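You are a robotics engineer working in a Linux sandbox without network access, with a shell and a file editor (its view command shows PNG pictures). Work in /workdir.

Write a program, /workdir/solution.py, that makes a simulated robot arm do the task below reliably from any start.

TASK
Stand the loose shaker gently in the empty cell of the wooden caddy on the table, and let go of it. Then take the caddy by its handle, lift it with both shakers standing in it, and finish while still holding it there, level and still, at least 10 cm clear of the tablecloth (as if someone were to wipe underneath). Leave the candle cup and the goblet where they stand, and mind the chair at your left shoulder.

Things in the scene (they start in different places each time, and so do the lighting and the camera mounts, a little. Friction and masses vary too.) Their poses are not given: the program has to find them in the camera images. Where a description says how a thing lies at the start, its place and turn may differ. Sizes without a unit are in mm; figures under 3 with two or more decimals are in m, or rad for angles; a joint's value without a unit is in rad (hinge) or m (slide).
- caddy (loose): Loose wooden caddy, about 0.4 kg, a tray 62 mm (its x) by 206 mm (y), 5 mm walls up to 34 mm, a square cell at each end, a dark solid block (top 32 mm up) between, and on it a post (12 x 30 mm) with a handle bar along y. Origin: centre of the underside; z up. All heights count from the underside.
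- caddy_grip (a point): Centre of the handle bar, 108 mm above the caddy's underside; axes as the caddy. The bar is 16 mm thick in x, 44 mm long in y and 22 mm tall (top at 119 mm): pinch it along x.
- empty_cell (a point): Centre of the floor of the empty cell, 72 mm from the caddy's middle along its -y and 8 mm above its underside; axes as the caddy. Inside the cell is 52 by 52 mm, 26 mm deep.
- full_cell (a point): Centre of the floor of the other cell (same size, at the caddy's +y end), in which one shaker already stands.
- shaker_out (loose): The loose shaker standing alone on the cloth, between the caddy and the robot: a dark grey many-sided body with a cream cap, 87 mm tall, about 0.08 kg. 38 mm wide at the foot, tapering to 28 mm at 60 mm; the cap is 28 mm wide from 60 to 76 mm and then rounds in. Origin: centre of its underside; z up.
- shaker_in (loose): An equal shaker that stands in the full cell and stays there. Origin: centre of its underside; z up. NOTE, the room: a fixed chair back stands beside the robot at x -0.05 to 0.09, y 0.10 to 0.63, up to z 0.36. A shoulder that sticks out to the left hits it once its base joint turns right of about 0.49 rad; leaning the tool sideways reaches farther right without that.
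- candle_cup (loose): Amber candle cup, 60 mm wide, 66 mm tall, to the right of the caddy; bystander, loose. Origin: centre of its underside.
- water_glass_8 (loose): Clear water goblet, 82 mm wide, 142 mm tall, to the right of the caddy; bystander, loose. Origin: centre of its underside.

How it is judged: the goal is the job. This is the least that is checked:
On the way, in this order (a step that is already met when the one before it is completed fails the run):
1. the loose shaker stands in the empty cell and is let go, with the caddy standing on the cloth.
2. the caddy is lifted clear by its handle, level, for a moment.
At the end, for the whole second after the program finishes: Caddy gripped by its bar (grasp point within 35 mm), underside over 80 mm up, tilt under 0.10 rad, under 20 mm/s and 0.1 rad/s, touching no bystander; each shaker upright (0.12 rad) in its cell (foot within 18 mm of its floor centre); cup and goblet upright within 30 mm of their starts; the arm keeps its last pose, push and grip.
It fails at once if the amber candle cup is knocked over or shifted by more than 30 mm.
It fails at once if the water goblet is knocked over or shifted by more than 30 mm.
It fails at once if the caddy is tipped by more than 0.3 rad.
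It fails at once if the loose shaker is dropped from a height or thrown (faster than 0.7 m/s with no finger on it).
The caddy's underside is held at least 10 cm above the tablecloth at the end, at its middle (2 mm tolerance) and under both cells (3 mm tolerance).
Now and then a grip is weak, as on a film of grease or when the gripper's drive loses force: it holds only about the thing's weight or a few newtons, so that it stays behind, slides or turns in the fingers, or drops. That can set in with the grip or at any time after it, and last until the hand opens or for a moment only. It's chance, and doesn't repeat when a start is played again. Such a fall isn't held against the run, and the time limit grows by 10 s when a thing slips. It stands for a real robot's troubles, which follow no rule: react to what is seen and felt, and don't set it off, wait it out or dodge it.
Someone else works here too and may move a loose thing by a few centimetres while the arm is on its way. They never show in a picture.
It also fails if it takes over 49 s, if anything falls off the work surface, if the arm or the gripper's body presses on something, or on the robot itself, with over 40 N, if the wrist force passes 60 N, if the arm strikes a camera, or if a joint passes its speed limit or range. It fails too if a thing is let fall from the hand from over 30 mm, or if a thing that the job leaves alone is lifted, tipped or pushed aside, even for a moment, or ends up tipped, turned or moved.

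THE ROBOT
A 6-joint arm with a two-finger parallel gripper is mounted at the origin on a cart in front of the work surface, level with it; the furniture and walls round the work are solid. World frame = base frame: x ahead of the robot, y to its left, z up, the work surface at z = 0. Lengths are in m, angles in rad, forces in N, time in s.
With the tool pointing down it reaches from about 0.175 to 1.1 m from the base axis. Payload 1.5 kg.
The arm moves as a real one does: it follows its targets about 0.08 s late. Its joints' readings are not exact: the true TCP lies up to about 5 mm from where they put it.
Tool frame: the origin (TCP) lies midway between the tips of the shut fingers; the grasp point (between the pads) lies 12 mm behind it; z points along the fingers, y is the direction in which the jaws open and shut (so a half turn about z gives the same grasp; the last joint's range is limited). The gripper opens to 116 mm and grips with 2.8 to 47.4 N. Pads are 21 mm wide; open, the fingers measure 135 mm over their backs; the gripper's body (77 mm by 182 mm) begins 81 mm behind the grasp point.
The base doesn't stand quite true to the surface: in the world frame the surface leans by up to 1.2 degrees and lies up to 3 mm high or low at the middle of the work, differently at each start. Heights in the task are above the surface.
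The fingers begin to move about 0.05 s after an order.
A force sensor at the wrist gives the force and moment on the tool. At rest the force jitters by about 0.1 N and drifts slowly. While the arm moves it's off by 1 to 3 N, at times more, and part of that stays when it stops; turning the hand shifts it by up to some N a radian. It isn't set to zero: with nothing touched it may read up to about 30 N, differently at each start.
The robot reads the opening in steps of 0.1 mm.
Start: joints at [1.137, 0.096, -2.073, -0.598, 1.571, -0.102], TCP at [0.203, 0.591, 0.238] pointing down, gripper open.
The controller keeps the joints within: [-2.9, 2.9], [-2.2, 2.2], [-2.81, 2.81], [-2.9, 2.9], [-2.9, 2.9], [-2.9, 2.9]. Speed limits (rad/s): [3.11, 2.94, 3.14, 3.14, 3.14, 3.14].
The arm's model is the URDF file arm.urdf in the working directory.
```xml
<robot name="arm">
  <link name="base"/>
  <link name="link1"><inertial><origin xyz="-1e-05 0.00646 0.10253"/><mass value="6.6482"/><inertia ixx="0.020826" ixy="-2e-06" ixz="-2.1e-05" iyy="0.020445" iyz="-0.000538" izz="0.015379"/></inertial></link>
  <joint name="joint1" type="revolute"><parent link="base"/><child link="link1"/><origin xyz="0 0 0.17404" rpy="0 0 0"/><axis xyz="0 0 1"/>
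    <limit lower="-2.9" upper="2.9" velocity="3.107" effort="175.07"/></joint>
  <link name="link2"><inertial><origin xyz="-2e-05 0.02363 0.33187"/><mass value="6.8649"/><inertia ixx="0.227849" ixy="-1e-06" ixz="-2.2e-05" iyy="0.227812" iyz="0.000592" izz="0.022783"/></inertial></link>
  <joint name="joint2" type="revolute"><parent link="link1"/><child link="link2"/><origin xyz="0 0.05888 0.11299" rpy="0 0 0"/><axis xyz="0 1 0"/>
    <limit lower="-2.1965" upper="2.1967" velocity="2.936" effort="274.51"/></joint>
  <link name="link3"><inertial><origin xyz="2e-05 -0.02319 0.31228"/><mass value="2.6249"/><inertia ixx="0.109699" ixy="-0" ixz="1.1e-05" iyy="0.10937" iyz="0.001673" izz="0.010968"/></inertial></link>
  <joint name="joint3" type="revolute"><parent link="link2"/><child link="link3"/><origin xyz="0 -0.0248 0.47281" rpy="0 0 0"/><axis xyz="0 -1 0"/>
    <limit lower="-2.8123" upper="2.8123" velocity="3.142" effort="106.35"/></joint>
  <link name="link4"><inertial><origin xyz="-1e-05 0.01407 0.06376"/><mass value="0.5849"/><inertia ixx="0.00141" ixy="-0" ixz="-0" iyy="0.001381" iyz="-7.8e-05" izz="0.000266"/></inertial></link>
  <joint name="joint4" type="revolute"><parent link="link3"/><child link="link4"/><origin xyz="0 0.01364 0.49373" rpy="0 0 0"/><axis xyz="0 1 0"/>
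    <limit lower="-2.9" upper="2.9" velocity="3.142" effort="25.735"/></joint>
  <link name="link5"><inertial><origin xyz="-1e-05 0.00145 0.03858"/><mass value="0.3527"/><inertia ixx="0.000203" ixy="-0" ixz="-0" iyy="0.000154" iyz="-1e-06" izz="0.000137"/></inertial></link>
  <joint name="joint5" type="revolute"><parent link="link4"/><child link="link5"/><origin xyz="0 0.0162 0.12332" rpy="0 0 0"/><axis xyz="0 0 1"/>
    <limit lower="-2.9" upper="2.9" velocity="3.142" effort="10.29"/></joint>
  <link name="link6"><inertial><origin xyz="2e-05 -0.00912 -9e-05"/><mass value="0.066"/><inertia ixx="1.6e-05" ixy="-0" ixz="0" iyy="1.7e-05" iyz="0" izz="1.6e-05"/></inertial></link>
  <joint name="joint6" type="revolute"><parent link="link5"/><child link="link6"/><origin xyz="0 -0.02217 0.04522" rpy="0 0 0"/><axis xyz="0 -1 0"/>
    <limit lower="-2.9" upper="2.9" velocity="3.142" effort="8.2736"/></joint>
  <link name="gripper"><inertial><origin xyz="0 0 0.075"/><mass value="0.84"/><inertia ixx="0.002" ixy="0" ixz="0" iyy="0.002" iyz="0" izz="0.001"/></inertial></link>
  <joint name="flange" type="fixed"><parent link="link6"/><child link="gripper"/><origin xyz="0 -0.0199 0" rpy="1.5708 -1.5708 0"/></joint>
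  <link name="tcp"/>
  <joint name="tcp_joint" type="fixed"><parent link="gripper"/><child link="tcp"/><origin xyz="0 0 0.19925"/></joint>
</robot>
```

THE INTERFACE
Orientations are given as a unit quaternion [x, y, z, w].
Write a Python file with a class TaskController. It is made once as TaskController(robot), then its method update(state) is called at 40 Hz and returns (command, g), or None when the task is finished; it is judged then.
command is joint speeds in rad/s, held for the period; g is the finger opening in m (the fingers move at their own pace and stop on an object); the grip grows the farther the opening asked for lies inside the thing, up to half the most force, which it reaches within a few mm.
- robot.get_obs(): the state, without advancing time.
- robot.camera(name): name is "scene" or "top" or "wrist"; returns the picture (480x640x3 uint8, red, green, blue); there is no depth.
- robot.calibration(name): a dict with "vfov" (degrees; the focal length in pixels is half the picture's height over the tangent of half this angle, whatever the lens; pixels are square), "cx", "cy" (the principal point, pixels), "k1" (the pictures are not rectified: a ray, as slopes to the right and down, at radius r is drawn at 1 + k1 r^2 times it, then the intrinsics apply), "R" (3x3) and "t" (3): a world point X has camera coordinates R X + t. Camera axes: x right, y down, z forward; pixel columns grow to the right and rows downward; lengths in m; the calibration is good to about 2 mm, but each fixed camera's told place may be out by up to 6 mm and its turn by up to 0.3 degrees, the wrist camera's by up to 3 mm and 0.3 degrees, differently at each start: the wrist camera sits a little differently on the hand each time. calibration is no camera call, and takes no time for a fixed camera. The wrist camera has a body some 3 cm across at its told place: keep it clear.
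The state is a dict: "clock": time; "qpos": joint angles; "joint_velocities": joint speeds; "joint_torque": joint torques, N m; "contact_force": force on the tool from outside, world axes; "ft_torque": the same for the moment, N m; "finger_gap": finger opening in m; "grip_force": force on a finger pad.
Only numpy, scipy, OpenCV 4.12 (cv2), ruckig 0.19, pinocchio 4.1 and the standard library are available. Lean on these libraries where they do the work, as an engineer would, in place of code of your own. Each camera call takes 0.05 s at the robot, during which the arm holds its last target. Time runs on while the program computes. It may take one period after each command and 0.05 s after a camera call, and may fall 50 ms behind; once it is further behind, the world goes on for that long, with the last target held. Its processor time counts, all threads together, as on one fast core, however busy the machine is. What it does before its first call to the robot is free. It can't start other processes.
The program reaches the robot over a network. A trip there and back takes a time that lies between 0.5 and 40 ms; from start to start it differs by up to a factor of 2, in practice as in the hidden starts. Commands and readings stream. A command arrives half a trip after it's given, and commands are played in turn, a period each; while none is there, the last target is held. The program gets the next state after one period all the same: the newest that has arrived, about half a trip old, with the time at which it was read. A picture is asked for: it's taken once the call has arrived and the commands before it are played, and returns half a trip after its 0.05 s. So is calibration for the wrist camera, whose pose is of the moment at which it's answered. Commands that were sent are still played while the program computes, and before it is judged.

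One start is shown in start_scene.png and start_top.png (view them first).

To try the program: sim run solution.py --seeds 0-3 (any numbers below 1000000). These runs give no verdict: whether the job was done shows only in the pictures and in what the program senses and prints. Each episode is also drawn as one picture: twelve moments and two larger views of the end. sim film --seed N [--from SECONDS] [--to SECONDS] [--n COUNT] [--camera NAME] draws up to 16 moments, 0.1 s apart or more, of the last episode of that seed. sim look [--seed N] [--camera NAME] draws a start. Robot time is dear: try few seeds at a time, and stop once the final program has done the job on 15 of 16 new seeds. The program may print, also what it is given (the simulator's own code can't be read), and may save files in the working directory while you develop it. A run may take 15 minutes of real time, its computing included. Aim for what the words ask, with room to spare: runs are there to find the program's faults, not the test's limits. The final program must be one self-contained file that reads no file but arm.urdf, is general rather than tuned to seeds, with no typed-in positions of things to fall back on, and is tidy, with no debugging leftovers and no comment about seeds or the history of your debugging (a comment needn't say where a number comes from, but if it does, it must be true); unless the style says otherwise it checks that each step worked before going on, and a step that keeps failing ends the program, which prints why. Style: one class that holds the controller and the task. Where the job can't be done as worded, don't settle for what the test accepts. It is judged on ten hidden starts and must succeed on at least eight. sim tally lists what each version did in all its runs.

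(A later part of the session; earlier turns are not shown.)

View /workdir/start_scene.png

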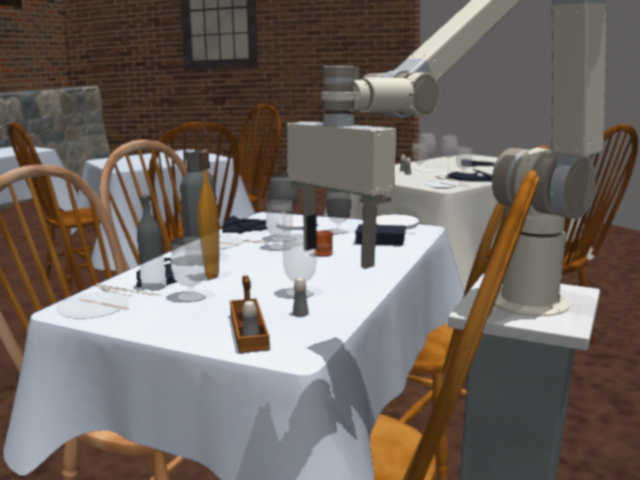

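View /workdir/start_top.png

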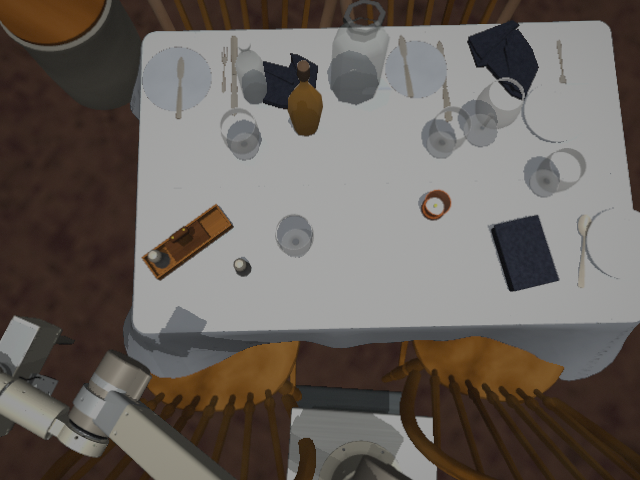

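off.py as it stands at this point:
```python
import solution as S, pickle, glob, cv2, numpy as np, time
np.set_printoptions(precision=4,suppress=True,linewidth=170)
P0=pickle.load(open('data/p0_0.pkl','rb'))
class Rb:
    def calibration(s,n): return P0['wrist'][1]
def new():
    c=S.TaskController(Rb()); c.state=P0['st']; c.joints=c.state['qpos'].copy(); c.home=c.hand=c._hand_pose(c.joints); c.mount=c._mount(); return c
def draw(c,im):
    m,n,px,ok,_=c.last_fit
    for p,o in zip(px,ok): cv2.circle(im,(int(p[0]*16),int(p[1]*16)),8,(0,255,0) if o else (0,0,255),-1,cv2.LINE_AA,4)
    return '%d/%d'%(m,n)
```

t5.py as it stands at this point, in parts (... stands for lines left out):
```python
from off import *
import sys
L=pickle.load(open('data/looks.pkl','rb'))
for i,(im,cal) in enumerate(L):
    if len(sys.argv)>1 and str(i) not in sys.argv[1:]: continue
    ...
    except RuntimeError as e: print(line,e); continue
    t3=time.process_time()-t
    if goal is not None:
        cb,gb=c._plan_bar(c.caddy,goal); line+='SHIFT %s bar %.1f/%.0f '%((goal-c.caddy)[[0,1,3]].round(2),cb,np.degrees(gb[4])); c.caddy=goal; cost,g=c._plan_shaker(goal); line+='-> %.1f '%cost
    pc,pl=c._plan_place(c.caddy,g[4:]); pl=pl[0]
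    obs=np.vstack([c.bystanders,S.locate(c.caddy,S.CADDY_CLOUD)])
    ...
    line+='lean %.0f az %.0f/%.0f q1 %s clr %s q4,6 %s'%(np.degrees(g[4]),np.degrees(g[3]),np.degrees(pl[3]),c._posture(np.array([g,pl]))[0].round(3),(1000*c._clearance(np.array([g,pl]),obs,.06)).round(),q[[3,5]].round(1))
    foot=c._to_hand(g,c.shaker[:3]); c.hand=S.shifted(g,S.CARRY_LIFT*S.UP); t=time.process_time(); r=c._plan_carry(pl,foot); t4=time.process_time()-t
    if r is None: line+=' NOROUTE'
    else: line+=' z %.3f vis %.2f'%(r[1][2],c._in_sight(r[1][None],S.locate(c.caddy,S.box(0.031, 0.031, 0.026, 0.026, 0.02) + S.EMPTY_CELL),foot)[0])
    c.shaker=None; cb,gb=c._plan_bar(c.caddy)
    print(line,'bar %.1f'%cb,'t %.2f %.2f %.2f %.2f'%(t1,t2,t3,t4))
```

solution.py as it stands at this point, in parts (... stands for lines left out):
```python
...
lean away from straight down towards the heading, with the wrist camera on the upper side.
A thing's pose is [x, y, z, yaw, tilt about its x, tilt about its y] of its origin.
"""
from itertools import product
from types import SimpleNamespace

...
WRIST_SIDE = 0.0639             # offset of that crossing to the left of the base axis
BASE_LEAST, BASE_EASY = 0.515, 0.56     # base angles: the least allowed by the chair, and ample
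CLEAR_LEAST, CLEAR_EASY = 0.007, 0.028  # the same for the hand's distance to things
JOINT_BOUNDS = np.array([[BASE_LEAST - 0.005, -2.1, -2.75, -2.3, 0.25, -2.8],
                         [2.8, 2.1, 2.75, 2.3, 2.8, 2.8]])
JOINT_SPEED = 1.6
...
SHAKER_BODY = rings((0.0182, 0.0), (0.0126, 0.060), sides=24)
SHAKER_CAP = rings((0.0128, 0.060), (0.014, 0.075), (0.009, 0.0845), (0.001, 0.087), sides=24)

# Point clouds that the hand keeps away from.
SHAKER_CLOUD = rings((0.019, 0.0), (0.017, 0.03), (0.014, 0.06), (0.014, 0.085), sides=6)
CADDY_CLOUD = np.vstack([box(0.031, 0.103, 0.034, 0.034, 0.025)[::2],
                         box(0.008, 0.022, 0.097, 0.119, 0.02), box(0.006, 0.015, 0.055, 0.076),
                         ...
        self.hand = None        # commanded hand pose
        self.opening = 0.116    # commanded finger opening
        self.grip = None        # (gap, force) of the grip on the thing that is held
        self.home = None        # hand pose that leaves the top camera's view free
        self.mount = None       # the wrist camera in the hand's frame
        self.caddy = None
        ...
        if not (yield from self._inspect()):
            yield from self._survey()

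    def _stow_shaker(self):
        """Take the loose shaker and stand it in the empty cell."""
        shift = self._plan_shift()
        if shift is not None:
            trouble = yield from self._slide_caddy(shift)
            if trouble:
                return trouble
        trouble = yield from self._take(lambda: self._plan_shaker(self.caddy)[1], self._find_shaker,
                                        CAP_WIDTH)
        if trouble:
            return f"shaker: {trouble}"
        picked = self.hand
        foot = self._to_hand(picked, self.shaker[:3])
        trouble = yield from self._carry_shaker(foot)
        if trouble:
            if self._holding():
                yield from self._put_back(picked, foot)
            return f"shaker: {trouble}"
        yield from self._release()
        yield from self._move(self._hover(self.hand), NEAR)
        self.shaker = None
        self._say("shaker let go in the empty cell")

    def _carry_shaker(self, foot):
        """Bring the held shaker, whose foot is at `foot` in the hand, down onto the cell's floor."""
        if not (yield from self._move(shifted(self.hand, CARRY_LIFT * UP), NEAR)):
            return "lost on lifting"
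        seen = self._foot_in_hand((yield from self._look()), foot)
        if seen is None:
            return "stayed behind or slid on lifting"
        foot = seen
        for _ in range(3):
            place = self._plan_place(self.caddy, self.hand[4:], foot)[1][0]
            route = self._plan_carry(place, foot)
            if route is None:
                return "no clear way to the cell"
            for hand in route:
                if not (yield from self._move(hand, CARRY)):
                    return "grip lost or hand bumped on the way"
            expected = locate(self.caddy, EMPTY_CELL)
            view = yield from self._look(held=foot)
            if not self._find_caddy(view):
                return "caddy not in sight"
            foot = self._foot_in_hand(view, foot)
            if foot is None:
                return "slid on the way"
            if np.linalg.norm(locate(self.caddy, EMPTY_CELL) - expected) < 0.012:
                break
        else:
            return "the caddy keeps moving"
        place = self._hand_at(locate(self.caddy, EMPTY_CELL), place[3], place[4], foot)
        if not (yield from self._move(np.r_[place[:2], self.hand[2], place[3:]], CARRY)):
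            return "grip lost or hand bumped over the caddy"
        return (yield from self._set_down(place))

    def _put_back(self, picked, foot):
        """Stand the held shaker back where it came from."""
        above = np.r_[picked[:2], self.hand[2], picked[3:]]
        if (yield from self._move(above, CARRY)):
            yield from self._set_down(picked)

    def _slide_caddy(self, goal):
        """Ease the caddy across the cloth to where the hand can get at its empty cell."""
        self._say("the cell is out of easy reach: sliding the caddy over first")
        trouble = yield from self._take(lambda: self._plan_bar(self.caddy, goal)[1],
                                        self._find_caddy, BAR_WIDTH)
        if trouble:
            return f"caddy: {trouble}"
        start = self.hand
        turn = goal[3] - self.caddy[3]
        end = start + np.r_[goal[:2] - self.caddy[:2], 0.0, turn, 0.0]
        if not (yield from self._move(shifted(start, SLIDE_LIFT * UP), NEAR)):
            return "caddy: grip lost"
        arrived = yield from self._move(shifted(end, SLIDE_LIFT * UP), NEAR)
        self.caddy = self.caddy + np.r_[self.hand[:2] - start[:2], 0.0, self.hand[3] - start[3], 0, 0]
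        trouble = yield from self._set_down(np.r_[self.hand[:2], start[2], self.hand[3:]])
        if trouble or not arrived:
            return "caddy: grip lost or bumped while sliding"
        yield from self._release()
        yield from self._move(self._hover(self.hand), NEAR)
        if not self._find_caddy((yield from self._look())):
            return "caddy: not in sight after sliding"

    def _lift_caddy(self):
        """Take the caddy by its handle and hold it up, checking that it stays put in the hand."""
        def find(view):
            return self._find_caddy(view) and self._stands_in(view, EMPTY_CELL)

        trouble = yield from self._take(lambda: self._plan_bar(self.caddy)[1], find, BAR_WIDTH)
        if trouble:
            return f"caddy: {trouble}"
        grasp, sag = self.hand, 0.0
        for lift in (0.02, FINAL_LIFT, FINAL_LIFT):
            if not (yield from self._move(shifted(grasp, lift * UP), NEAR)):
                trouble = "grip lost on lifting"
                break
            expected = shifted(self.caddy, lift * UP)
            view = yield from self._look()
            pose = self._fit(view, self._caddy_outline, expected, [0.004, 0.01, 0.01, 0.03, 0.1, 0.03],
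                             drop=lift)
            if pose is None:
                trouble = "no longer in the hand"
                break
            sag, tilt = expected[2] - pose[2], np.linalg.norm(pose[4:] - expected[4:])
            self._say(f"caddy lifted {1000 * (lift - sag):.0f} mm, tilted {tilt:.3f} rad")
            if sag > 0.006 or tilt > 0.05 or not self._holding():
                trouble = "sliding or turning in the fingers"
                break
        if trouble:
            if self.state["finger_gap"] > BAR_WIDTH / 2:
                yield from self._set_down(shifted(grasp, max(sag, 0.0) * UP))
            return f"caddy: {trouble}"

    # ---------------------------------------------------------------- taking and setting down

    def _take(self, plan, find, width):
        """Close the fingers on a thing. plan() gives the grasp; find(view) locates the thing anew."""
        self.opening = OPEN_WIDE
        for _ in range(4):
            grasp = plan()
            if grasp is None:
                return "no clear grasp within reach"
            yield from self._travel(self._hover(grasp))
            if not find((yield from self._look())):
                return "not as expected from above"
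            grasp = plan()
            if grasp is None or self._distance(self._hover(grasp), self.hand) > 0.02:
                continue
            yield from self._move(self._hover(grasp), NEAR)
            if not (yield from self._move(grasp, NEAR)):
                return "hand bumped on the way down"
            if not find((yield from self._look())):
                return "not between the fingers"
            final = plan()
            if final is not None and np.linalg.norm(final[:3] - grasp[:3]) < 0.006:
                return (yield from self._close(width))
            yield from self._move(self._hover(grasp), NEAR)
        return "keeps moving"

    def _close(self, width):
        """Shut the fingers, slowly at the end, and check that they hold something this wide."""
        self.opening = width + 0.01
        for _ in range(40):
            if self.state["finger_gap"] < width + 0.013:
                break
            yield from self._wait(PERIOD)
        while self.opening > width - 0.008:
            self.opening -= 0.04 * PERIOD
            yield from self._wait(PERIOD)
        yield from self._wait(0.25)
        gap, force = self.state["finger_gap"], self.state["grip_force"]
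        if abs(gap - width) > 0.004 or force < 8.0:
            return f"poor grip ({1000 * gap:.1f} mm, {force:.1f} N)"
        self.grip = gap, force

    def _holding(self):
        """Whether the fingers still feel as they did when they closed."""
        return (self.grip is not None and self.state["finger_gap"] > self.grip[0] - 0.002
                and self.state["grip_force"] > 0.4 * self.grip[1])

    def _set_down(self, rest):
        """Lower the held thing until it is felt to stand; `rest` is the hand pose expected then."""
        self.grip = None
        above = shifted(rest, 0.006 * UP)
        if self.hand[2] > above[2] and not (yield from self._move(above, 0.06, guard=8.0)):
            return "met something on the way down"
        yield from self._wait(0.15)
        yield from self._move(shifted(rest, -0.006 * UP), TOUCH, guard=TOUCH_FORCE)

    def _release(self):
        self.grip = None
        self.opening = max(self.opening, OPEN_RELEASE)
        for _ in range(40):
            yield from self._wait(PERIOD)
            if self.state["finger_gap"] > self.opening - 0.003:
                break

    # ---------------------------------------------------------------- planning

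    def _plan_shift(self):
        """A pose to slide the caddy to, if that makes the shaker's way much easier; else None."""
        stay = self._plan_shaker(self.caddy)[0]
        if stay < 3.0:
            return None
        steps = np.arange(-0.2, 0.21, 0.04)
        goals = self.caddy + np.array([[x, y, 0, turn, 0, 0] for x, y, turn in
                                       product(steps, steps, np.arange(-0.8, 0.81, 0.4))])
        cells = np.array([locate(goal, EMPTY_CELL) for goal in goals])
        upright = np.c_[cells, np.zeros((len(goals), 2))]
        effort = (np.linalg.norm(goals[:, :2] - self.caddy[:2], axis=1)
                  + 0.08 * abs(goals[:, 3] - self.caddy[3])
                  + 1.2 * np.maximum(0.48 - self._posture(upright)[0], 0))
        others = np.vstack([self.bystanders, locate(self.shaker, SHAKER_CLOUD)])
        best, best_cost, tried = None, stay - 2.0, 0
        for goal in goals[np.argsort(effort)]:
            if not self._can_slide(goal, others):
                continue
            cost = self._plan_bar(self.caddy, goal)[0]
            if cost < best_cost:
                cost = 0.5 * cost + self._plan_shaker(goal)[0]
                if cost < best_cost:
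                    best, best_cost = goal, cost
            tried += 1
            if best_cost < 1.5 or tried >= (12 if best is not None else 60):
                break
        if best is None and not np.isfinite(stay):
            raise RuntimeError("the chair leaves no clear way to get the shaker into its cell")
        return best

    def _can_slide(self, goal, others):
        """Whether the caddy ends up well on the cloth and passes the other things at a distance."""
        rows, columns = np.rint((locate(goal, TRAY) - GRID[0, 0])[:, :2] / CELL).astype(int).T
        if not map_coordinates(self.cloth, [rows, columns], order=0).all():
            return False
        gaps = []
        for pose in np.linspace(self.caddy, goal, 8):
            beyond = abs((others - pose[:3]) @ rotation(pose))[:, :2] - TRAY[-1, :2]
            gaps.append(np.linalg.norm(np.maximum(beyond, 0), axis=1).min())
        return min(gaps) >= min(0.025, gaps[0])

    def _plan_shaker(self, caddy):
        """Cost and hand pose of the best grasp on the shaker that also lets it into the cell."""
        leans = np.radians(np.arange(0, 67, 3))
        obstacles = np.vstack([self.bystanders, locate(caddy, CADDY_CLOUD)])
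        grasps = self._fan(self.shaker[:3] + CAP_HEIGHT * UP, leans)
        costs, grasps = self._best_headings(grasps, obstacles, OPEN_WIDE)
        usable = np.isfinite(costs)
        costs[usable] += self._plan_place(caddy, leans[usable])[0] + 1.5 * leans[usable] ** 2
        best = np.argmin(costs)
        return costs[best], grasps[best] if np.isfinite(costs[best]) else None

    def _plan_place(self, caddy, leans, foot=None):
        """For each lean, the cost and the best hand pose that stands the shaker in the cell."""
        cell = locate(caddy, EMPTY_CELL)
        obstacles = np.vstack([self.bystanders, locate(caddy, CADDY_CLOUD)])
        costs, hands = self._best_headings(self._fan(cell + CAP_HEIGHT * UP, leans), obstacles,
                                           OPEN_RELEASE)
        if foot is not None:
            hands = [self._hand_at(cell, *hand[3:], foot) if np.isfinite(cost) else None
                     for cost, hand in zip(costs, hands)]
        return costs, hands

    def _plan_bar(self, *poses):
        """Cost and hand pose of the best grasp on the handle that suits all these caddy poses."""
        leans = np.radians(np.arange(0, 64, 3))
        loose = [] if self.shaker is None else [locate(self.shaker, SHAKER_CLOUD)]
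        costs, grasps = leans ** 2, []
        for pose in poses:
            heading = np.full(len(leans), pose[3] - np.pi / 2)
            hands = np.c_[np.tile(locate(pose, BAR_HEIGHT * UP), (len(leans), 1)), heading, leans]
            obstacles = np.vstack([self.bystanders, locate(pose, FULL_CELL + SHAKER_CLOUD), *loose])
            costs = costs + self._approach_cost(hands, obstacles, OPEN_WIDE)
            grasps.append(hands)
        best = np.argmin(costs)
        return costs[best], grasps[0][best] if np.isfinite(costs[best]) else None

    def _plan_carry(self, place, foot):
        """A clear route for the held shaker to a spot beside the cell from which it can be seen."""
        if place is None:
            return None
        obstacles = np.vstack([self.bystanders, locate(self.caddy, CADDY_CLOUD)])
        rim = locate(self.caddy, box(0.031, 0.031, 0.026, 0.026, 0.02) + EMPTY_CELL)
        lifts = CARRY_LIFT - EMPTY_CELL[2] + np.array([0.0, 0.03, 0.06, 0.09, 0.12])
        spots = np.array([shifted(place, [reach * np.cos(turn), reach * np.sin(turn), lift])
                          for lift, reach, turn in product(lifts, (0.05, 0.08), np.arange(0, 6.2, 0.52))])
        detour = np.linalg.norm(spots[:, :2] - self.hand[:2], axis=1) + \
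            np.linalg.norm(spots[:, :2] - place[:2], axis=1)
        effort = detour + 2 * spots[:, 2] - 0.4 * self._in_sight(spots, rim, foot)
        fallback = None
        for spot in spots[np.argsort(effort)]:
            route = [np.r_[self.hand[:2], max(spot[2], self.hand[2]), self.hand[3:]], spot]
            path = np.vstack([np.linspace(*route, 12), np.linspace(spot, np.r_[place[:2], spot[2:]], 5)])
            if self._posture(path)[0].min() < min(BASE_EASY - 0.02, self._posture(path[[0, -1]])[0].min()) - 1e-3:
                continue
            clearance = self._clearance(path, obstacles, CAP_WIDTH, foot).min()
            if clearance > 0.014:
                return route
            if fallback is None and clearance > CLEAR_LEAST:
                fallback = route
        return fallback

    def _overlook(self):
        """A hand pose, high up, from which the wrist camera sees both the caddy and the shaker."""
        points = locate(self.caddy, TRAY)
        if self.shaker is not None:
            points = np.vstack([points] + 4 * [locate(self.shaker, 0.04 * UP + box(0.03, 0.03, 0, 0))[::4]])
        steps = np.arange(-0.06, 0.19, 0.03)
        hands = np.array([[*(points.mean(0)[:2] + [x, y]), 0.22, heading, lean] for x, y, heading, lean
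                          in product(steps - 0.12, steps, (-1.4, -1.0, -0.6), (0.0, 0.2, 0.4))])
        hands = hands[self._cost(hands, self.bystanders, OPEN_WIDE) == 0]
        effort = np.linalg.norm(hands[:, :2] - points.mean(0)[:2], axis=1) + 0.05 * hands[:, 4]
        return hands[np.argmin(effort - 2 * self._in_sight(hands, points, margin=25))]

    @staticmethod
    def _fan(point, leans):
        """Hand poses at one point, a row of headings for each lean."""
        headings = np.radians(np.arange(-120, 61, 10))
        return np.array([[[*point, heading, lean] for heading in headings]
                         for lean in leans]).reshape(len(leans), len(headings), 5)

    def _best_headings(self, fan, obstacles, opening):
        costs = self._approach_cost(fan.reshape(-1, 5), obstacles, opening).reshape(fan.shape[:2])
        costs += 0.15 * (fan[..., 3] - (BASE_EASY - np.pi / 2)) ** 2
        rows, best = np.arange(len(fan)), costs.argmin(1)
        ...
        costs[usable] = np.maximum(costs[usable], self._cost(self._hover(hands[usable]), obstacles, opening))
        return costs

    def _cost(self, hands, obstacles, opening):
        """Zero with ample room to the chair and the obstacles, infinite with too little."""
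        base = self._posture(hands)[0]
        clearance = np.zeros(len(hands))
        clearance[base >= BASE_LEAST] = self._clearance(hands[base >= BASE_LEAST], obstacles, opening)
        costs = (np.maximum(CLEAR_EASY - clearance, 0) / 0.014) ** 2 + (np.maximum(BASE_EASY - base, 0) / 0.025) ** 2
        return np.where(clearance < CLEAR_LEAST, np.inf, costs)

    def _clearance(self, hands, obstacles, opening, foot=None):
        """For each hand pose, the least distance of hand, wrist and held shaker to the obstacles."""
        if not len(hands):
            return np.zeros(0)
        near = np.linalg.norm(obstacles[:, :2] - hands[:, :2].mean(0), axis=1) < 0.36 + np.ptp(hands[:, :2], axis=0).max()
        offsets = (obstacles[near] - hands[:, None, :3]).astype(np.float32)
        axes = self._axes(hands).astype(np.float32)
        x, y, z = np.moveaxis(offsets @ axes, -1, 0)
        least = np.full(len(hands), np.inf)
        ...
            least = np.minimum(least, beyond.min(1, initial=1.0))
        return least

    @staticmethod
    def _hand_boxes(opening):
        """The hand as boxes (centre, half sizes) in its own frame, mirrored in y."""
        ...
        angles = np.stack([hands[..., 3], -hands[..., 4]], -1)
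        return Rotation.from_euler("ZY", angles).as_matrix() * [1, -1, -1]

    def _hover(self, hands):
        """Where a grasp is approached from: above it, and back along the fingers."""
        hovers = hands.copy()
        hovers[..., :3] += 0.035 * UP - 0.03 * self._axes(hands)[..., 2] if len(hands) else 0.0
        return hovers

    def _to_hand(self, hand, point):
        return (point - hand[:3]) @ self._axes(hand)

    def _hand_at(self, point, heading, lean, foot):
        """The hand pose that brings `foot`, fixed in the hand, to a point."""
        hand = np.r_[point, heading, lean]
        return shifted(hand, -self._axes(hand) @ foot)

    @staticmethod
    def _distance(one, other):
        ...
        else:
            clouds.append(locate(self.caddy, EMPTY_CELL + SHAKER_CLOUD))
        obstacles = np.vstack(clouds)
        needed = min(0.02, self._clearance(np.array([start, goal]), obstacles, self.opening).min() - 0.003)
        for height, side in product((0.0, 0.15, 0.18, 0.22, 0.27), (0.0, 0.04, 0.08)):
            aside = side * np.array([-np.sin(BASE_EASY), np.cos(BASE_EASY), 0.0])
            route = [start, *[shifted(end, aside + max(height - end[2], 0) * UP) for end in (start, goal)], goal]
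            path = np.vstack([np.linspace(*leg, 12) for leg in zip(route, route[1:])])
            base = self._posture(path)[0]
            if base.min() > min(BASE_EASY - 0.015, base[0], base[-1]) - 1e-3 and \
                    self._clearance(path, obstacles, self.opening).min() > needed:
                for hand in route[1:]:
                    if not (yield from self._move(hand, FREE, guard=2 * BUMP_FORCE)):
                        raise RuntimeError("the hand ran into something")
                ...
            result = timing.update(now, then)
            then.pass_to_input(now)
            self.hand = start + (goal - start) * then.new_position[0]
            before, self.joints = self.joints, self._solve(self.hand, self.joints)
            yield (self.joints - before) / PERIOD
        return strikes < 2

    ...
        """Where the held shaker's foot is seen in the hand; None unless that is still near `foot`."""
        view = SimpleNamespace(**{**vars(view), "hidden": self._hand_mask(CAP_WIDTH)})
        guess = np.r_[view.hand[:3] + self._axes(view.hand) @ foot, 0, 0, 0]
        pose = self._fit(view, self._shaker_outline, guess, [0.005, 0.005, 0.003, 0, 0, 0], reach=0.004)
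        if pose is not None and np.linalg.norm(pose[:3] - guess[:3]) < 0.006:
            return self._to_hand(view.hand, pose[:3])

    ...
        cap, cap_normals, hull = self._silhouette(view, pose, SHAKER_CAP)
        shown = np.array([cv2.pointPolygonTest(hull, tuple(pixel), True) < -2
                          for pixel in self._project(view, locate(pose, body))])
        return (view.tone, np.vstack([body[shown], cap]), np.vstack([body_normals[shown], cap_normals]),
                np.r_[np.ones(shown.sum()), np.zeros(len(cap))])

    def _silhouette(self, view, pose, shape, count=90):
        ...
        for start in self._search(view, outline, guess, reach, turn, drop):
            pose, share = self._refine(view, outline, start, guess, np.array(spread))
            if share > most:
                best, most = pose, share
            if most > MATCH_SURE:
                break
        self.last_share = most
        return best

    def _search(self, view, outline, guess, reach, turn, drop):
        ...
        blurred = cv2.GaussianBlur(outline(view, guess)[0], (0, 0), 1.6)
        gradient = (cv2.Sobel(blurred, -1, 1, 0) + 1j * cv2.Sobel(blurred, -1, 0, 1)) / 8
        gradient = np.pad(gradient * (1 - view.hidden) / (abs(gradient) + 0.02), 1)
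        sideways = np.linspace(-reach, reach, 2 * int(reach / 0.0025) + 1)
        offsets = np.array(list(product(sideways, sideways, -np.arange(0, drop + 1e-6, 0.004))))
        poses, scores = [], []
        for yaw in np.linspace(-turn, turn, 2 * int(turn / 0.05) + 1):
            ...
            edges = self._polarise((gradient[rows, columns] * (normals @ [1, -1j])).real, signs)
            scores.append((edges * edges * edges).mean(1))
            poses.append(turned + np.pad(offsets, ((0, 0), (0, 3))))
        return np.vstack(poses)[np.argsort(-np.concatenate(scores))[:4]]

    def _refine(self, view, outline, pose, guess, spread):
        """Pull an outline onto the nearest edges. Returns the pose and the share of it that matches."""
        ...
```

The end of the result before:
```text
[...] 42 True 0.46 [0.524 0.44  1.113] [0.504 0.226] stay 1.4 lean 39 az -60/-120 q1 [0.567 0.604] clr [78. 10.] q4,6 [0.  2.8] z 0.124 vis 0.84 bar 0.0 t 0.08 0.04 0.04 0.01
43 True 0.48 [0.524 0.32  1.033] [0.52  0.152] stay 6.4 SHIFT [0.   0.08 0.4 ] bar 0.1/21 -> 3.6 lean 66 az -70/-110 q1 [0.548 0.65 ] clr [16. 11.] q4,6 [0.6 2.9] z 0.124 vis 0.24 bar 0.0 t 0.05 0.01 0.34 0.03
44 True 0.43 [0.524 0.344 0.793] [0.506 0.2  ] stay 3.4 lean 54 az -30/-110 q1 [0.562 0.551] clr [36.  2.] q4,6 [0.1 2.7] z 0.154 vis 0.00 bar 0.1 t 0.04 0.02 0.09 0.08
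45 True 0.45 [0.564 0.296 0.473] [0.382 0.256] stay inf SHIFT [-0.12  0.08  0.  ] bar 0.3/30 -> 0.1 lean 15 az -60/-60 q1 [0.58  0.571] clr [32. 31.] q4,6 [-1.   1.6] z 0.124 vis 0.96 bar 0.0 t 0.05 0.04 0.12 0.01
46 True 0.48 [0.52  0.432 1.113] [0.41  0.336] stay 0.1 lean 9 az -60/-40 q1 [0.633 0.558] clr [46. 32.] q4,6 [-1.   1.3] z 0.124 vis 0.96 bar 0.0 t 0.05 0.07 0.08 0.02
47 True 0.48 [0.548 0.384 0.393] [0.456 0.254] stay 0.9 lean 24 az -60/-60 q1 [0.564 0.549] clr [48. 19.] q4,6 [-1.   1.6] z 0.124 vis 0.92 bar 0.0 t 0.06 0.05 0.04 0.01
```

```bash
cd /workdir; export OMP_NUM_THREADS=1 OPENBLAS_NUM_THREADS=1; python3 - <<'E'
s=open('solution.py').read()
a=s.index('    def _stow_shaker(self)'); b=s.index('    def _plan_carry(self')
s=s[:a]+'''    def _stow_shaker(self):
        """Do the next step towards standing the loose shaker in the empty cell."""
        goal = self._plan_caddy_slide()
        if goal is not None:
            return (yield from self._slide_caddy(goal))
        trouble = yield from self._take(lambda: self._plan_shaker(self.caddy).grasp, self._find_shaker, CAP_WIDTH)
        if trouble:
            return f"shaker: {trouble}"
        picked, plan = self.hand, self._plan_shaker(self.caddy, self.hand)
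        foot = self._to_hand(picked, self.shaker[:3])
        if plan.stage is not None:
            self._say("moving the shaker into easy reach, to take it with less lean")
            trouble = yield from self._slide(plan.stage, 2 * SLIDE_LIFT)
            self.shaker = shifted(self.shaker, (self.hand - picked)[:3] * [1, 1, 0])
            return trouble and f"shaker: {trouble}"
        trouble = yield from self._carry_shaker(foot)
        if trouble:
            if self._between_fingers():
                yield from self._put_back(picked)
            return f"shaker: {trouble}"
        yield from self._release()
        yield from self._move(self._hover(self.hand), NEAR)
        self.shaker = None
        self._say("shaker let go in the empty cell")

    def _carry_shaker(self, foot):
        """Bring the held shaker, whose foot is at `foot` in the hand, down onto the cell's floor."""
        if not (yield from self._move(shifted(self.hand, CARRY_LIFT * UP), NEAR)):
            return "grip failed on lifting"
        foot = self._foot_in_hand((yield from self._look()), foot)
        if foot is None:
            return "stayed behind or slid on lifting"
        self.grip.force = 0.0   # from here on the cell is the nearest place to put it down
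        for _ in range(3):
            cell = locate(self.caddy, EMPTY_CELL)
            cost, place = (part[0] for part in self._plan_place(self.caddy, self.hand[4:]))
            route = self._plan_carry(self._hand_at(cell, place, foot), foot) if np.isfinite(cost) else None
            if route is None:
                return "no clear way to the cell"
            for hand in route:
                if not (yield from self._move(hand, CARRY)):
                    return "grip failed or hand bumped on the way"
            view = yield from self._look(held=foot)
            if not self._find_caddy(view):
                return "caddy not in sight"
            foot = self._foot_in_hand(view, foot)
            if foot is None:
                return "slid on the way"
            if np.linalg.norm(locate(self.caddy, EMPTY_CELL) - cell) < 0.008:
                break
        else:
            return "the caddy keeps moving"
        place = self._hand_at(locate(self.caddy, EMPTY_CELL), place, foot)
        height = max(self.hand[2], place[2] + CARRY_LIFT - EMPTY_CELL[2])
        if not (yield from self._move(np.r_[place[:2], height, place[3:]], CARRY)):
            return "grip failed or hand bumped over the caddy"
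        return (yield from self._set_down(place))

    def _put_back(self, picked):
        """Stand the held shaker back where it came from."""
        self.grip = None
        if np.linalg.norm(self.hand[:2] - picked[:2]) > 0.002:
            height = max(self.peak, picked[2] + CARRY_LIFT + 0.01)
            for hand in (self.hand, picked):
                yield from self._move(np.r_[hand[:2], height, hand[3:]], CARRY)
        yield from self._set_down(picked, doubt=0.016)

    def _slide_caddy(self, goal):
        """Ease the caddy across the cloth to where the hand can get at its empty cell."""
        self._say("moving the caddy over, to get its cell into easy reach")
        trouble = yield from self._take(lambda: self._plan_bar(self.caddy, goal)[1], self._find_caddy, BAR_WIDTH)
        if trouble:
            return f"caddy: {trouble}"
        start, flat = self.hand, np.array([1, 1, 0, 1, 0])
        trouble = yield from self._slide(start + (goal - self.caddy)[:5] * flat, SLIDE_LIFT)
        self.caddy = self.caddy + np.r_[(self.hand - start) * flat, 0]
        if trouble:
            return f"caddy: {trouble}"
        yield from self._move(self._hover(self.hand), NEAR)
        if not self._find_caddy((yield from self._look())):
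            return "caddy: not in sight after moving it"

    def _lift_caddy(self):
        """Take the caddy by its handle and hold it up, checking that it stays put in the hand."""
        def find(view):
            return self._find_caddy(view) and self._stands_in(view, EMPTY_CELL)

        def droop():
            """How far the caddy has sunk and tilted in the fingers, or None if it is not there."""
            view = yield from self._look()
            lift = self.hand[2] - grasp[2]
            expected = shifted(self.caddy, lift * UP)
            pose = self._fit(view, self._caddy_outline, expected, [0.004, 0.01, 0.02, 0.03, 0.1, 0.02],
                             reach=0.003, drop=min(lift, 0.035))
            if pose is not None:
                bar = locate(pose, BAR_HEIGHT * UP) - locate(expected, BAR_HEIGHT * UP)
                self._say(f"caddy {1000 * (lift + bar[2]):.0f} mm up, tilt {np.linalg.norm(pose[4:]):.3f} rad")
                return -bar[2], np.linalg.norm(pose[4:])

        trouble = yield from self._take(lambda: self._plan_bar(self.caddy)[1], find, BAR_WIDTH)
        if trouble:
            return f"caddy: {trouble}"
        grasp = self.hand
        for lift in (0.02, FINAL_LIFT, FINAL_LIFT):
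            if not (yield from self._move(shifted(grasp, lift * UP), NEAR)):
                break
            seen = yield from droop()
            if seen is None or seen[0] > 0.006 or seen[1] > 0.05 or not self._holding():
                break
        else:
            return None
        self.grip = None
        if self._between_fingers():
            yield from self._move(shifted(grasp, min(self.hand[2] - grasp[2], 0.035) * UP), CARRY, guard=8.0)
            seen = yield from droop()
            if seen is None:
                yield from self._set_down(grasp, doubt=0.035)
            elif self._between_fingers():
                yield from self._set_down(shifted(grasp, seen[0] * UP), doubt=0.006 + 0.1 * seen[1])
        return "caddy: grip failed on lifting"

    # ---------------------------------------------------------------- taking and setting down

    def _take(self, plan, find, width):
        """Close the fingers on a thing. plan() gives the grasp; find(view) locates the thing anew."""
        self.opening = OPEN_WIDE
        for _ in range(4):
            grasp = plan()
            if grasp is None:
                return "no clear grasp within reach"
            if np.linalg.norm(grasp[:3] - self.hand[:3]) > 0.015:
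                yield from self._travel(self._hover(grasp))
                if not find((yield from self._look())):
                    return "not as expected from above"
                grasp = plan()
                if grasp is None or self._distance(self._hover(grasp), self.hand) > 0.035:
                    continue
                if np.linalg.norm(self._hover(grasp)[:3] - self.hand[:3]) > 0.008:
                    yield from self._move(self._hover(grasp), CARRY)
            if not (yield from self._move(grasp, CARRY)):
                return "hand bumped on the way down"
            if not find((yield from self._look())):
                return "not between the fingers"
            final = plan()
            if final is not None and np.linalg.norm(final[:3] - grasp[:3]) < 0.008:
                if np.linalg.norm(final[:3] - grasp[:3]) > 0.002:
                    yield from self._move(np.r_[final[:3], grasp[3:]], NEAR)
                return (yield from self._close(width))
            yield from self._move(self._hover(grasp), NEAR)
        return "keeps moving"

    def _close(self, width):
        """Shut the fingers, slowly at the end, and check that they hold something this wide."""
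        self.opening = width + 0.008
        for _ in range(40):
            if self.state["finger_gap"] < width + 0.018:
                break
            yield from self._wait(PERIOD)
        while self.opening > width - 0.008:
            self.opening -= 0.05 * PERIOD
            yield from self._wait(PERIOD)
        yield from self._wait(0.2)
        gap, force = self.state["finger_gap"], self.state["grip_force"]
        if abs(gap - width) > 0.004 or force < 8.0:
            return f"poor grip ({1000 * gap:.1f} mm, {force:.1f} N)"
        self.grip, self.peak = SimpleNamespace(gap=gap, force=force), self.hand[2]

    def _holding(self):
        """Whether the fingers still feel as they did when they closed."""
        return (self.state["finger_gap"] > self.grip.gap - 0.003
                and self.state["grip_force"] >= 0.4 * self.grip.force)

    def _between_fingers(self):
        return self.state["finger_gap"] > self.opening + 0.002

    def _slide(self, end, lift):
        """Move the held thing just over the cloth, set it down and let go."""
        start = self.hand
        arrived = ((yield from self._move(shifted(start, lift * UP), NEAR))
                   and (yield from self._move(shifted(end, lift * UP), CARRY)))
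        trouble = yield from self._set_down(np.r_[self.hand[:2], start[2], self.hand[3:]])
        yield from self._release()
        return trouble if arrived else "grip failed or hand bumped while moving it over"

    def _set_down(self, rest, doubt=0.005):
        """Lower the held thing until it is felt to stand. That is expected at the hand pose `rest`,
        but may be as much as `doubt` higher."""
        self.grip = None
        above = shifted(rest, doubt * UP)
        if self.hand[2] > above[2] + 0.003 and not (yield from self._move(above, 0.06, guard=8.0)):
            return "met something on the way down"
        yield from self._wait(0.15)
        felt = not (yield from self._move(shifted(rest, -0.007 * UP), TOUCH, guard=TOUCH_FORCE))
        self._say(f"set down {felt} {1000 * (self.hand[2] - rest[2]):.1f}")

    def _release(self):
        self.grip = None
        self.opening = max(self.opening, OPEN_RELEASE)
        for _ in range(40):
            yield from self._wait(PERIOD)
            if self.state["finger_gap"] > self.opening - 0.005:
                break

    # ---------------------------------------------------------------- planning

    def _plan_caddy_slide(self):
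        """A pose to move the caddy to, if that makes the shaker's way much easier; else None."""
        stay = self._plan_shaker(self.caddy)
        if stay.cost < COST_EASY + (REGRASP_COST if stay.stage is not None else 0):
            return None
        steps = np.arange(-0.2, 0.21, 0.04)
        goals = self.caddy + np.array([[x, y, 0, turn, 0, 0] for x, y, turn in product(steps, steps, (-0.4, 0, 0.4))])
        upright = np.c_[[locate(goal, EMPTY_CELL) for goal in goals], np.zeros((len(goals), 2))]
        effort = (np.linalg.norm(goals[:, :2] - self.caddy[:2], axis=1) + 0.05 * abs(goals[:, 3] - self.caddy[3])
                  + 1.5 * np.maximum(0.47 - self._posture(upright)[0], 0))
        others = np.vstack([self.bystanders, locate(self.shaker, SHAKER_CLOUD)])
        options = (goal for goal in goals[np.argsort(effort)] if self._can_slide(goal, others))
        best, least = None, stay.cost - REGRASP_COST
        for tried, goal in enumerate(islice(options, 40)):
            plan = self._plan_shaker(goal)
            cost = plan.cost + 0.3 * self._plan_bar(self.caddy, goal)[0]
            if cost < least:
                best, least = goal, cost
                if plan.cost < 0.6 * COST_EASY + (REGRASP_COST if plan.stage is not None else 0):
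                    break
            if best is not None and tried >= 8:
                break
        if best is None and stay.grasp is None:
            raise RuntimeError("the chair leaves no clear way to get the shaker into its cell")
        return best

    def _can_slide(self, goal, others):
        """Whether the caddy ends up well on the cloth and passes the other things at a distance."""
        if not self._on_cloth(locate(goal, TRAY)).all():
            return False
        gaps = []
        for pose in np.linspace(self.caddy, goal, 8):
            beyond = abs((others - pose[:3]) @ rotation(pose))[:, :2] - TRAY[-1, :2]
            gaps.append(np.linalg.norm(np.maximum(beyond, 0), axis=1).min())
        return min(gaps) >= min(0.025, gaps[0])

    def _on_cloth(self, points):
        return map_coordinates(self.cloth, ((points - GRID[0, 0])[:, :2] / CELL).T, order=0) > 0

    def _plan_shaker(self, caddy, held=None):
        """The best grasp on the shaker (or the one it is `held` in) and its cost. If that grasp
        leans too far for the cell, `stage` is where to put the shaker down and take it again."""
        obstacles = np.vstack([self.bystanders, locate(caddy, CADDY_CLOUD)])
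        if held is None:
            costs, grasps = self._best_headings(self.shaker[:3] + CAP_HEIGHT * UP, LEANS, obstacles, OPEN_WIDE)
            costs += grasps[:, 4] ** 2
        else:
            costs, grasps = np.zeros(1), held[None]
        direct = costs + self._plan_place(caddy, grasps[:, 4])[0]
        plan = SimpleNamespace(cost=direct.min(), grasp=grasps[direct.argmin()], stage=None)
        if plan.cost > COST_EASY and np.isfinite(costs.min()):
            cost, stage = self._plan_stage(caddy, grasps[costs.argmin()], obstacles)
            if costs.min() + cost + REGRASP_COST < plan.cost:
                plan = SimpleNamespace(cost=costs.min() + cost + REGRASP_COST, grasp=grasps[costs.argmin()], stage=stage)
        if not np.isfinite(plan.cost):
            plan.grasp = None
        return plan

    def _plan_stage(self, caddy, grasp, obstacles):
        """Cost and hand pose of a spot to stand the shaker where it can be taken with less lean."""
        leans = np.radians([12, 18, 24])
        place_costs = self._plan_place(caddy, leans)[0]
        if not np.isfinite(place_costs.min()):
            return np.inf, None
        lean = leans[place_costs <= place_costs.min() + 0.5].max()
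        steps = np.arange(-0.2, 0.21, 0.02)
        stages = grasp + np.array([[x, y, 0, turn, 0] for x, y, turn in product(steps, steps, (-0.3, 0, 0.3, 0.6))])
        regrasps = np.c_[stages[:, :4], np.full(len(stages), lean)]
        effort = np.linalg.norm((stages - grasp)[:, :4] * [1, 1, 0, 0.06], axis=1)
        usable = self._on_cloth(stages) & (self._posture(regrasps)[0] > BASE_EASY + 0.01) & (stages[:, 3] < 0)
        order = np.argsort(np.where(usable, effort, np.inf))[:min(usable.sum(), 150)]
        costs = (self._cost(stages[order], obstacles, OPEN_RELEASE) + 6 * effort[order]
                 + self._cost(regrasps[order], obstacles, OPEN_WIDE))
        foot = self._to_hand(grasp, grasp[:3] - CAP_HEIGHT * UP)
        for index in np.argsort(costs)[:min(np.isfinite(costs).sum(), 25)]:
            if self._is_clear([grasp, stages[order[index]]], obstacles, CAP_WIDTH, 0.018, foot):
                return costs[index] + place_costs.min(), stages[order[index]]
        return np.inf, None

    def _plan_place(self, caddy, leans):
        """For each lean, the cost and the best hand pose that stands the shaker in the cell."""
        obstacles = np.vstack([self.bystanders, locate(caddy, CADDY_CLOUD)])
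        return self._best_headings(locate(caddy, EMPTY_CELL) + CAP_HEIGHT * UP, leans, obstacles, OPEN_RELEASE,
                                   PLACE_LEAN_MOST)

    def _plan_bar(self, *poses):
        """Cost and hand pose of the best grasp on the handle that suits all these caddy poses."""
        loose = [] if self.shaker is None else [locate(self.shaker, SHAKER_CLOUD)]
        costs, grasps = LEANS ** 2, []
        for pose in poses:
            hands = np.array([[*locate(pose, BAR_HEIGHT * UP), pose[3] - np.pi / 2, lean] for lean in LEANS])
            obstacles = np.vstack([self.bystanders, locate(pose, FULL_CELL + SHAKER_CLOUD), *loose])
            costs = costs + self._cost(hands, obstacles, OPEN_WIDE)
            grasps.append(hands)
        return costs.min(), grasps[0][costs.argmin()] if np.isfinite(costs.min()) else None

'''+s[b:]

a=s.index('    def _plan_carry(self'); b=s.index('    def _overlook(self')
s=s[:a]+'''    def _plan_carry(self, place, foot):
        """A clear route for the held shaker to a spot beside the cell from which that can be seen."""
        obstacles = np.vstack([self.bystanders, locate(self.caddy, CADDY_CLOUD)])
        rim = locate(self.caddy, box(0.031, 0.031, 0.026, 0.026, 0.02) + EMPTY_CELL)
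        lifts = CARRY_LIFT - EMPTY_CELL[2] + np.arange(0.0, 0.13, 0.03)
        spots = np.array([shifted(place, [reach * np.cos(turn), reach * np.sin(turn), lift])
                          for lift, reach, turn in product(lifts, (0.05, 0.08), np.arange(0, 6.2, 0.52))])
        detour = sum(np.linalg.norm(spots[:, :2] - end[:2], axis=1) for end in (self.hand, place))
        effort = detour + 2 * spots[:, 2] - 0.4 * self._in_sight(spots, rim, foot)
        for margin, spot in product((0.014, CLEAR_LEAST), spots[np.argsort(effort)]):
            rise = spot[2] - self.hand[2]
            route = [shifted(self.hand, rise * UP if rise > 0.008 else 0), spot]
            if self._is_clear([*route, np.r_[place[:2], spot[2:]]], obstacles, CAP_WIDTH, margin, foot):
                return route
        return None

'''+s[b:]

a=s.index('    @staticmethod\n    def _fan'); b=s.index('    def _cost(self')
s=s[:a]+'''    def _best_headings(self, point, leans, obstacles, opening, lean_most=np.inf):
        """For each lean, the cost and the best of the hand poses at a point."""
        fan = np.array([[*point, heading, lean] for lean, heading in product(leans, HEADINGS)])
        costs = np.full(len(fan), np.inf)
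        costs[fan[:, 4] <= lean_most] = self._cost(fan[fan[:, 4] <= lean_most], obstacles, opening)
        costs += 0.15 * (fan[:, 3] - (BASE_EASY - np.pi / 2)) ** 2
        best = costs.reshape(len(leans), -1).argmin(1) + len(HEADINGS) * np.arange(len(leans))
        return costs[best], fan[best]

    def _is_clear(self, route, obstacles, opening, margin, foot=None):
        """Whether straight moves through these hand poses keep a margin to the obstacles and stay
        off the chair, or at least come no nearer than they are at the ends."""
        path = np.vstack([np.linspace(*leg, 12) for leg in zip(route, route[1:])])
        base = self._posture(path)[0]
        if base.min() < min(BASE_EASY - 0.015, base[0], base[-1]) - 0.002:
            return False
        clearance = self._clearance(path, obstacles, opening, foot)
        return clearance.min() > min(margin, clearance[0] - 0.002, clearance[-1] - 0.002) and clearance.min() > 0

'''+s[b:]
s=s.replace('''        base = self._posture(hands)[0]
        clearance = np.zeros(len(hands))
''','''        if not len(hands):
            return np.zeros(0)
        base = self._posture(hands)[0]
        clearance = np.zeros(len(hands))
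''')
a=s.index('    def _hover(self'); b=s.index('    def _to_hand(self')
s=s[:a]+'''    def _hover(self, hand):
        """Where a grasp is approached from: above it, and back along the fingers."""
        return shifted(hand, 0.03 * UP - 0.03 * self._axes(hand)[:, 2])

'''+s[b:]
s=s.replace('''    def _hand_at(self, point, heading, lean, foot):
        """The hand pose that brings `foot`, fixed in the hand, to a point."""
        hand = np.r_[point, heading, lean]
        return shifted(hand, -self._axes(hand) @ foot)
''','''    def _hand_at(self, point, hand, foot):
        """The hand pose, turned like `hand`, that brings `foot`, fixed in the hand, to a point."""
        return np.r_[point - self._axes(hand) @ foot, hand[3:]]
''')
a=s.index('        needed = min(0.02'); b=s.index('                for hand in route[1:]:')
s=s[:a]+'''        for height, side in product((0.0, 0.15, 0.18, 0.22, 0.27), (0.0, 0.04, 0.08)):
            aside = side * np.array([-np.sin(BASE_EASY), np.cos(BASE_EASY), 0.0])
            route = [start, *[shifted(end, aside + max(height - end[2], 0) * UP) for end in (start, goal)], goal]
            if self._is_clear(route, obstacles, self.opening, 0.02):
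'''+s[b:]
s=s.replace('''            before, self.joints = self.joints, self._solve(self.hand, self.joints)
''','''            self.peak = max(self.peak, self.hand[2])
            before, self.joints = self.joints, self._solve(self.hand, self.joints)
''').replace('''        self.home = None ''','''        self.peak = 0.0         # greatest height of the hand since it closed
        self.home = None ''')
s=s.replace("from itertools import product","from itertools import islice, product")
s=s.replace('''JOINT_BOUNDS =''','''LEANS = np.radians(np.arange(0, 67, 3))
HEADINGS = np.radians(np.arange(-110, -9, 10))
PLACE_LEAN_MOST = 0.53
COST_EASY, REGRASP_COST = 2.5, 1.5      # of plans: what is good enough, and what a grasp more adds
JOINT_BOUNDS =''')
# finer search with distinct starts; the cap's top as one more feature
s=s.replace('''        sideways = np.linspace(-reach, reach, 2 * int(reach / 0.0025) + 1)
''','''        sideways = np.linspace(-reach, reach, 2 * int(reach / (0.003 if turn else 0.0015)) + 1)
''').replace('''        return np.vstack(poses)[np.argsort(-np.concatenate(scores))[:4]]
''','''        poses, scores = np.vstack(poses), np.concatenate(scores)
        for _ in range(4):
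            best = poses[scores.argmax()]
            yield best
            scores[np.linalg.norm((poses - best)[:, :4] * [1, 1, 0.5, 0.1], axis=1) < 0.0028] = -1
''').replace('''        return (view.tone, np.vstack([body[shown], cap]), np.vstack([body_normals[shown], cap_normals]),
                np.r_[np.ones(shown.sum()), np.zeros(len(cap))])''','''        top, top_normals, _ = self._silhouette(view, pose, SHAKER_TOP, 30)
        return (view.tone, np.vstack([body[shown], cap, top]), np.vstack([body_normals[shown], cap_normals, top_normals]),
                np.r_[np.ones(shown.sum()), np.zeros(len(cap) + len(top))])''').replace('''
# Point clouds that''','''SHAKER_TOP = rings((0.009, 0.0848), sides=24)

# Point clouds that''')
s=s.replace('''[0.005, 0.005, 0.003, 0, 0, 0], reach=0.004)
        if pose is not None and np.linalg.norm(pose[:3] - guess[:3]) < 0.006:''','''[0.005, 0.005, 0.004, 0, 0, 0], reach=0.004, drop=0.012)
        if pose is not None and np.linalg.norm(pose[:3] - guess[:3]) < 0.011:''')
s=s.replace('''                best, most = pose, share
''','''                best, most = pose, share
                self.best_fit = self.last_fit
''').replace('''        self.last_share = most
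''','''        if best is not None:
            self.last_fit = self.best_fit
''')
open('solution.py','w').write(s)
E
python3 t1.py | grep -v caddy
cat > t5.py <<'E'
from off import *
import sys
L=pickle.load(open('data/looks.pkl','rb'))
rng=np.random.default_rng(int(sys.argv[1])); J=float(sys.argv[2])
for i,(im,cal) in enumerate(L):
    if len(sys.argv)>3 and str(i) not in sys.argv[3:]: continue
    c=new(); ok=c._map_table(c._view(im,cal))
    a=rng.uniform(0,6.28); c.shaker[:2]+=J*np.array([np.cos(a),np.sin(a)])
    line='%2d %s %s '%(i,c.caddy[[0,1,3]].round(2),c.shaker[:2].round(3)); t=time.process_time()
    p=c._plan_shaker(c.caddy); line+='stay %.1f '%p.cost
    try: goal=c._plan_caddy_slide()
    except RuntimeError as e: print(line,e); continue
    if goal is not None:
        cb,gb=c._plan_bar(c.caddy,goal); line+='SHIFT %s bar %.1f/%.0f '%((goal-c.caddy)[[0,1,3]].round(2),cb,np.degrees(gb[4])); c.caddy=goal; p=c._plan_shaker(goal); line+='-> %.1f '%p.cost
        if c._plan_caddy_slide() is not None: line+='AGAIN '
    obs=np.vstack([c.bystanders,S.locate(c.caddy,S.CADDY_CLOUD)])
    def d(h):
        q=c.joints
        for x in np.linspace(c.home,h,10): q=c._solve(x,q)
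        return '[%.0f/%.0f q%.3f c%.0f%s] '%(np.degrees(h[4]),np.degrees(h[3]),q[0],1000*c._clearance(h[None],obs,.05)[0],'' if (q>S.JOINT_BOUNDS[0]).all() and (q<S.JOINT_BOUNDS[1]).all() else ' LIMIT')
    p2=c._plan_shaker(c.caddy,p.grasp)
    if (p.stage is None)!=(p2.stage is None): line+='DIFF '
    if p2.stage is not None:
        line+='STAGE '+d(p.grasp)+str((p2.stage-p.grasp)[:2].round(2))+d(p2.stage); c.shaker[:2]=p2.stage[:2]; p=c._plan_shaker(c.caddy)
        if c._plan_caddy_slide() is not None or p.stage is not None: line+='AGAIN '
    g=p.grasp; pl=c._plan_place(c.caddy,g[4:])[1][0]; line+=d(g)+d(pl)
    foot=c._to_hand(g,c.shaker[:3]); c.hand=S.shifted(g,S.CARRY_LIFT*S.UP); r=c._plan_carry(pl,foot)
    if r is None: line+=' NOROUTE'
    else: line+='z %.3f vis %.2f'%(r[1][2],c._in_sight(r[1][None],S.locate(c.caddy,S.box(0.031, 0.031, 0.026, 0.026, 0.02) + S.EMPTY_CELL),foot)[0])
    print(line,'t %.2f'%(time.process_time()-t))
E
python3 t5.py 0 0
```

```text
True [ 0.48    0.256   0.     -0.0872  0.      0.    ] [0.356 0.266 0.    0.    0.    0.   ] 0.45705715 468 0.576884669
  sh_hover shaker True 130/168 [ 0.3528  0.2682 -0.0043  0.    ] 0.17
  sh_hover full True 143/177 [0.4835 0.3287 0.004  0.    ] 0.04
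  sh_hover empty False 29/174 [0.4664 0.1863 0.004  0.    ] 0.07
  sh_near shaker True 119/169 [ 0.3528  0.2682 -0.0051  0.    ] 0.15
  sh_near full True 136/180 [0.4841 0.3288 0.0036 0.    ] 0.06
  sh_near empty False 40/175 [0.4649 0.1806 0.0035 0.    ] 0.08
  cell empty False 32/107 [0.4692 0.1877 0.0035 0.    ] 0.08
  bar_hover shaker True 125/164 [ 0.3525  0.2648 -0.0054  0.    ] 0.14
  bar_hover empty False 34/174 [0.481  0.1861 0.0017 0.    ] 0.08
  bar_near shaker True 135/178 [ 0.3521  0.2645 -0.006   0.    ] 0.10
  bar_near empty False 23/175 [0.4809 0.1888 0.0014 0.    ] 0.08
True [0.52   0.284  0.     0.5528 0.     0.    ] [0.434 0.25  0.    0.    0.    0.   ] 0.3898891 489 0.3866635129999998
  sh_hover shaker True 144/163 [ 0.41    0.2762 -0.0028  0.    ] 0.11
  sh_hover full False 17/29 [0.4653 0.367  0.0051 0.    ] 0.04
  sh_hover empty False 38/176 [0.5497 0.2373 0.0051 0.    ] 0.07
  sh_near shaker True 135/165 [ 0.41    0.2756 -0.0062  0.    ] 0.09
  sh_near empty False 39/178 [0.555  0.228  0.0006 0.    ] 0.08
  cell empty False 22/108 [0.556  0.2343 0.0006 0.    ] 0.07
  bar_hover shaker False 16/179 [ 0.3668  0.2212 -0.0062  0.    ] 0.15
  bar_hover full False 16/27 [0.4773 0.3548 0.0012 0.    ] 0.05
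  bar_hover empty False 32/171 [0.5609 0.239  0.0013 0.    ] 0.07
  bar_near shaker False 15/24 [ 0.4144  0.2758 -0.0062  0.    ] 0.14
  bar_near empty False 35/171 [0.5595 0.2402 0.0019 0.    ] 0.07
True [0.476  0.384  0.     0.5528 0.     0.    ] [0.49  0.204 0.    0.    0.    0.   ] 0.45935807 258 0.356771449
  sh_hover shaker True 135/173 [ 0.504   0.2297 -0.0006  0.    ] 0.11
  sh_near shaker True 116/166 [ 0.5042  0.2293 -0.0007  0.    ] 0.14
  cell shaker True 121/154 [ 0.5047  0.2297 -0.0002  0.    ] 0.10
  cell empty False 24/140 [0.5232 0.3253 0.008  0.    ] 0.07
  bar_hover shaker True 119/155 [ 0.506   0.2286 -0.0027  0.    ] 0.10
  bar_hover full True 124/179 [0.4262 0.4583 0.0055 0.    ] 0.07
  bar_hover empty False 30/144 [0.5152 0.3288 0.0056 0.    ] 0.07
  bar_near shaker True 72/115 [ 0.506   0.2288 -0.0022  0.    ] 0.16
  bar_near full True 74/110 [0.4263 0.4584 0.0055 0.    ] 0.08
  bar_near empty False 29/154 [0.4956 0.333  0.0055 0.    ] 0.07
True [0.516  0.328  0.     1.0328 0.     0.    ] [0.514 0.156 0.    0.    0.    0.   ] 0.48852494 459 0.395247586
  sh_hover shaker True 135/145 [0.5133 0.1547 0.0007 0.    ] 0.12
  sh_near shaker True 133/151 [0.5134 0.1548 0.0012 0.    ] 0.12
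  cell shaker True 133/170 [0.5137 0.1531 0.0001 0.    ] 0.13
  cell empty False 18/29 [0.5702 0.2883 0.008  0.    ] 0.06
  bar_hover shaker True 140/179 [ 0.5146  0.1527 -0.0026  0.    ] 0.15
  bar_hover full True 100/108 [0.4542 0.3607 0.0059 0.    ] 0.03
  bar_hover empty False 35/168 [0.582  0.2961 0.0059 0.    ] 0.09
  bar_near shaker True 126/180 [ 0.515   0.1528 -0.0028  0.    ] 0.18
  bar_near full True 67/68 [0.4544 0.3614 0.0054 0.    ] 0.04
  bar_near empty False 34/169 [0.5843 0.2975 0.0055 0.    ] 0.09
 0 [0.53 0.41 0.15] [0.452 0.346] stay 0.1 [18/-60 q0.664 c28] [18/-80 q0.563 c27] z 0.124 vis 0.88 t 0.05
 1 [0.52 0.38 0.79] [0.462 0.232] stay 1.7 [27/-60 q0.543 c45] [27/-50 q0.585 c14] z 0.124 vis 0.84 t 0.04
Traceback (most recent call last):
  File "/workdir/t5.py", line 11, in <module>
    try: goal=c._plan_caddy_slide()
              ~~~~~~~~~~~~~~~~~~~^^
  File "/workdir/solution.py", line 400, in _plan_caddy_slide
    plan = self._plan_shaker(goal)
  File "/workdir/solution.py", line 437, in _plan_shaker
    cost, stage = self._plan_stage(caddy, grasps[costs.argmin()], obstacles)
                  ~~~~~~~~~~~~~~~~^^^^^^^^^^^^^^^^^^^^^^^^^^^^^^^^^^^^^^^^^^
  File "/workdir/solution.py", line 455, in _plan_stage
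    usable = self._on_cloth(stages) & (self._posture(regrasps)[0] > BASE_EASY + 0.01) & (stages[:, 3] < 0)
             ~~~~~~~~~~~~~~^^^^^^^^
  File "/workdir/solution.py", line 423, in _on_cloth
    return map_coordinates(self.cloth, ((points - GRID[0, 0])[:, :2] / CELL).T, order=0) > 0
                                         ~~~~~~~^~~~~~~~~~~~
ValueError: operands could not be broadcast together with shapes (1764,5) (3,)
```

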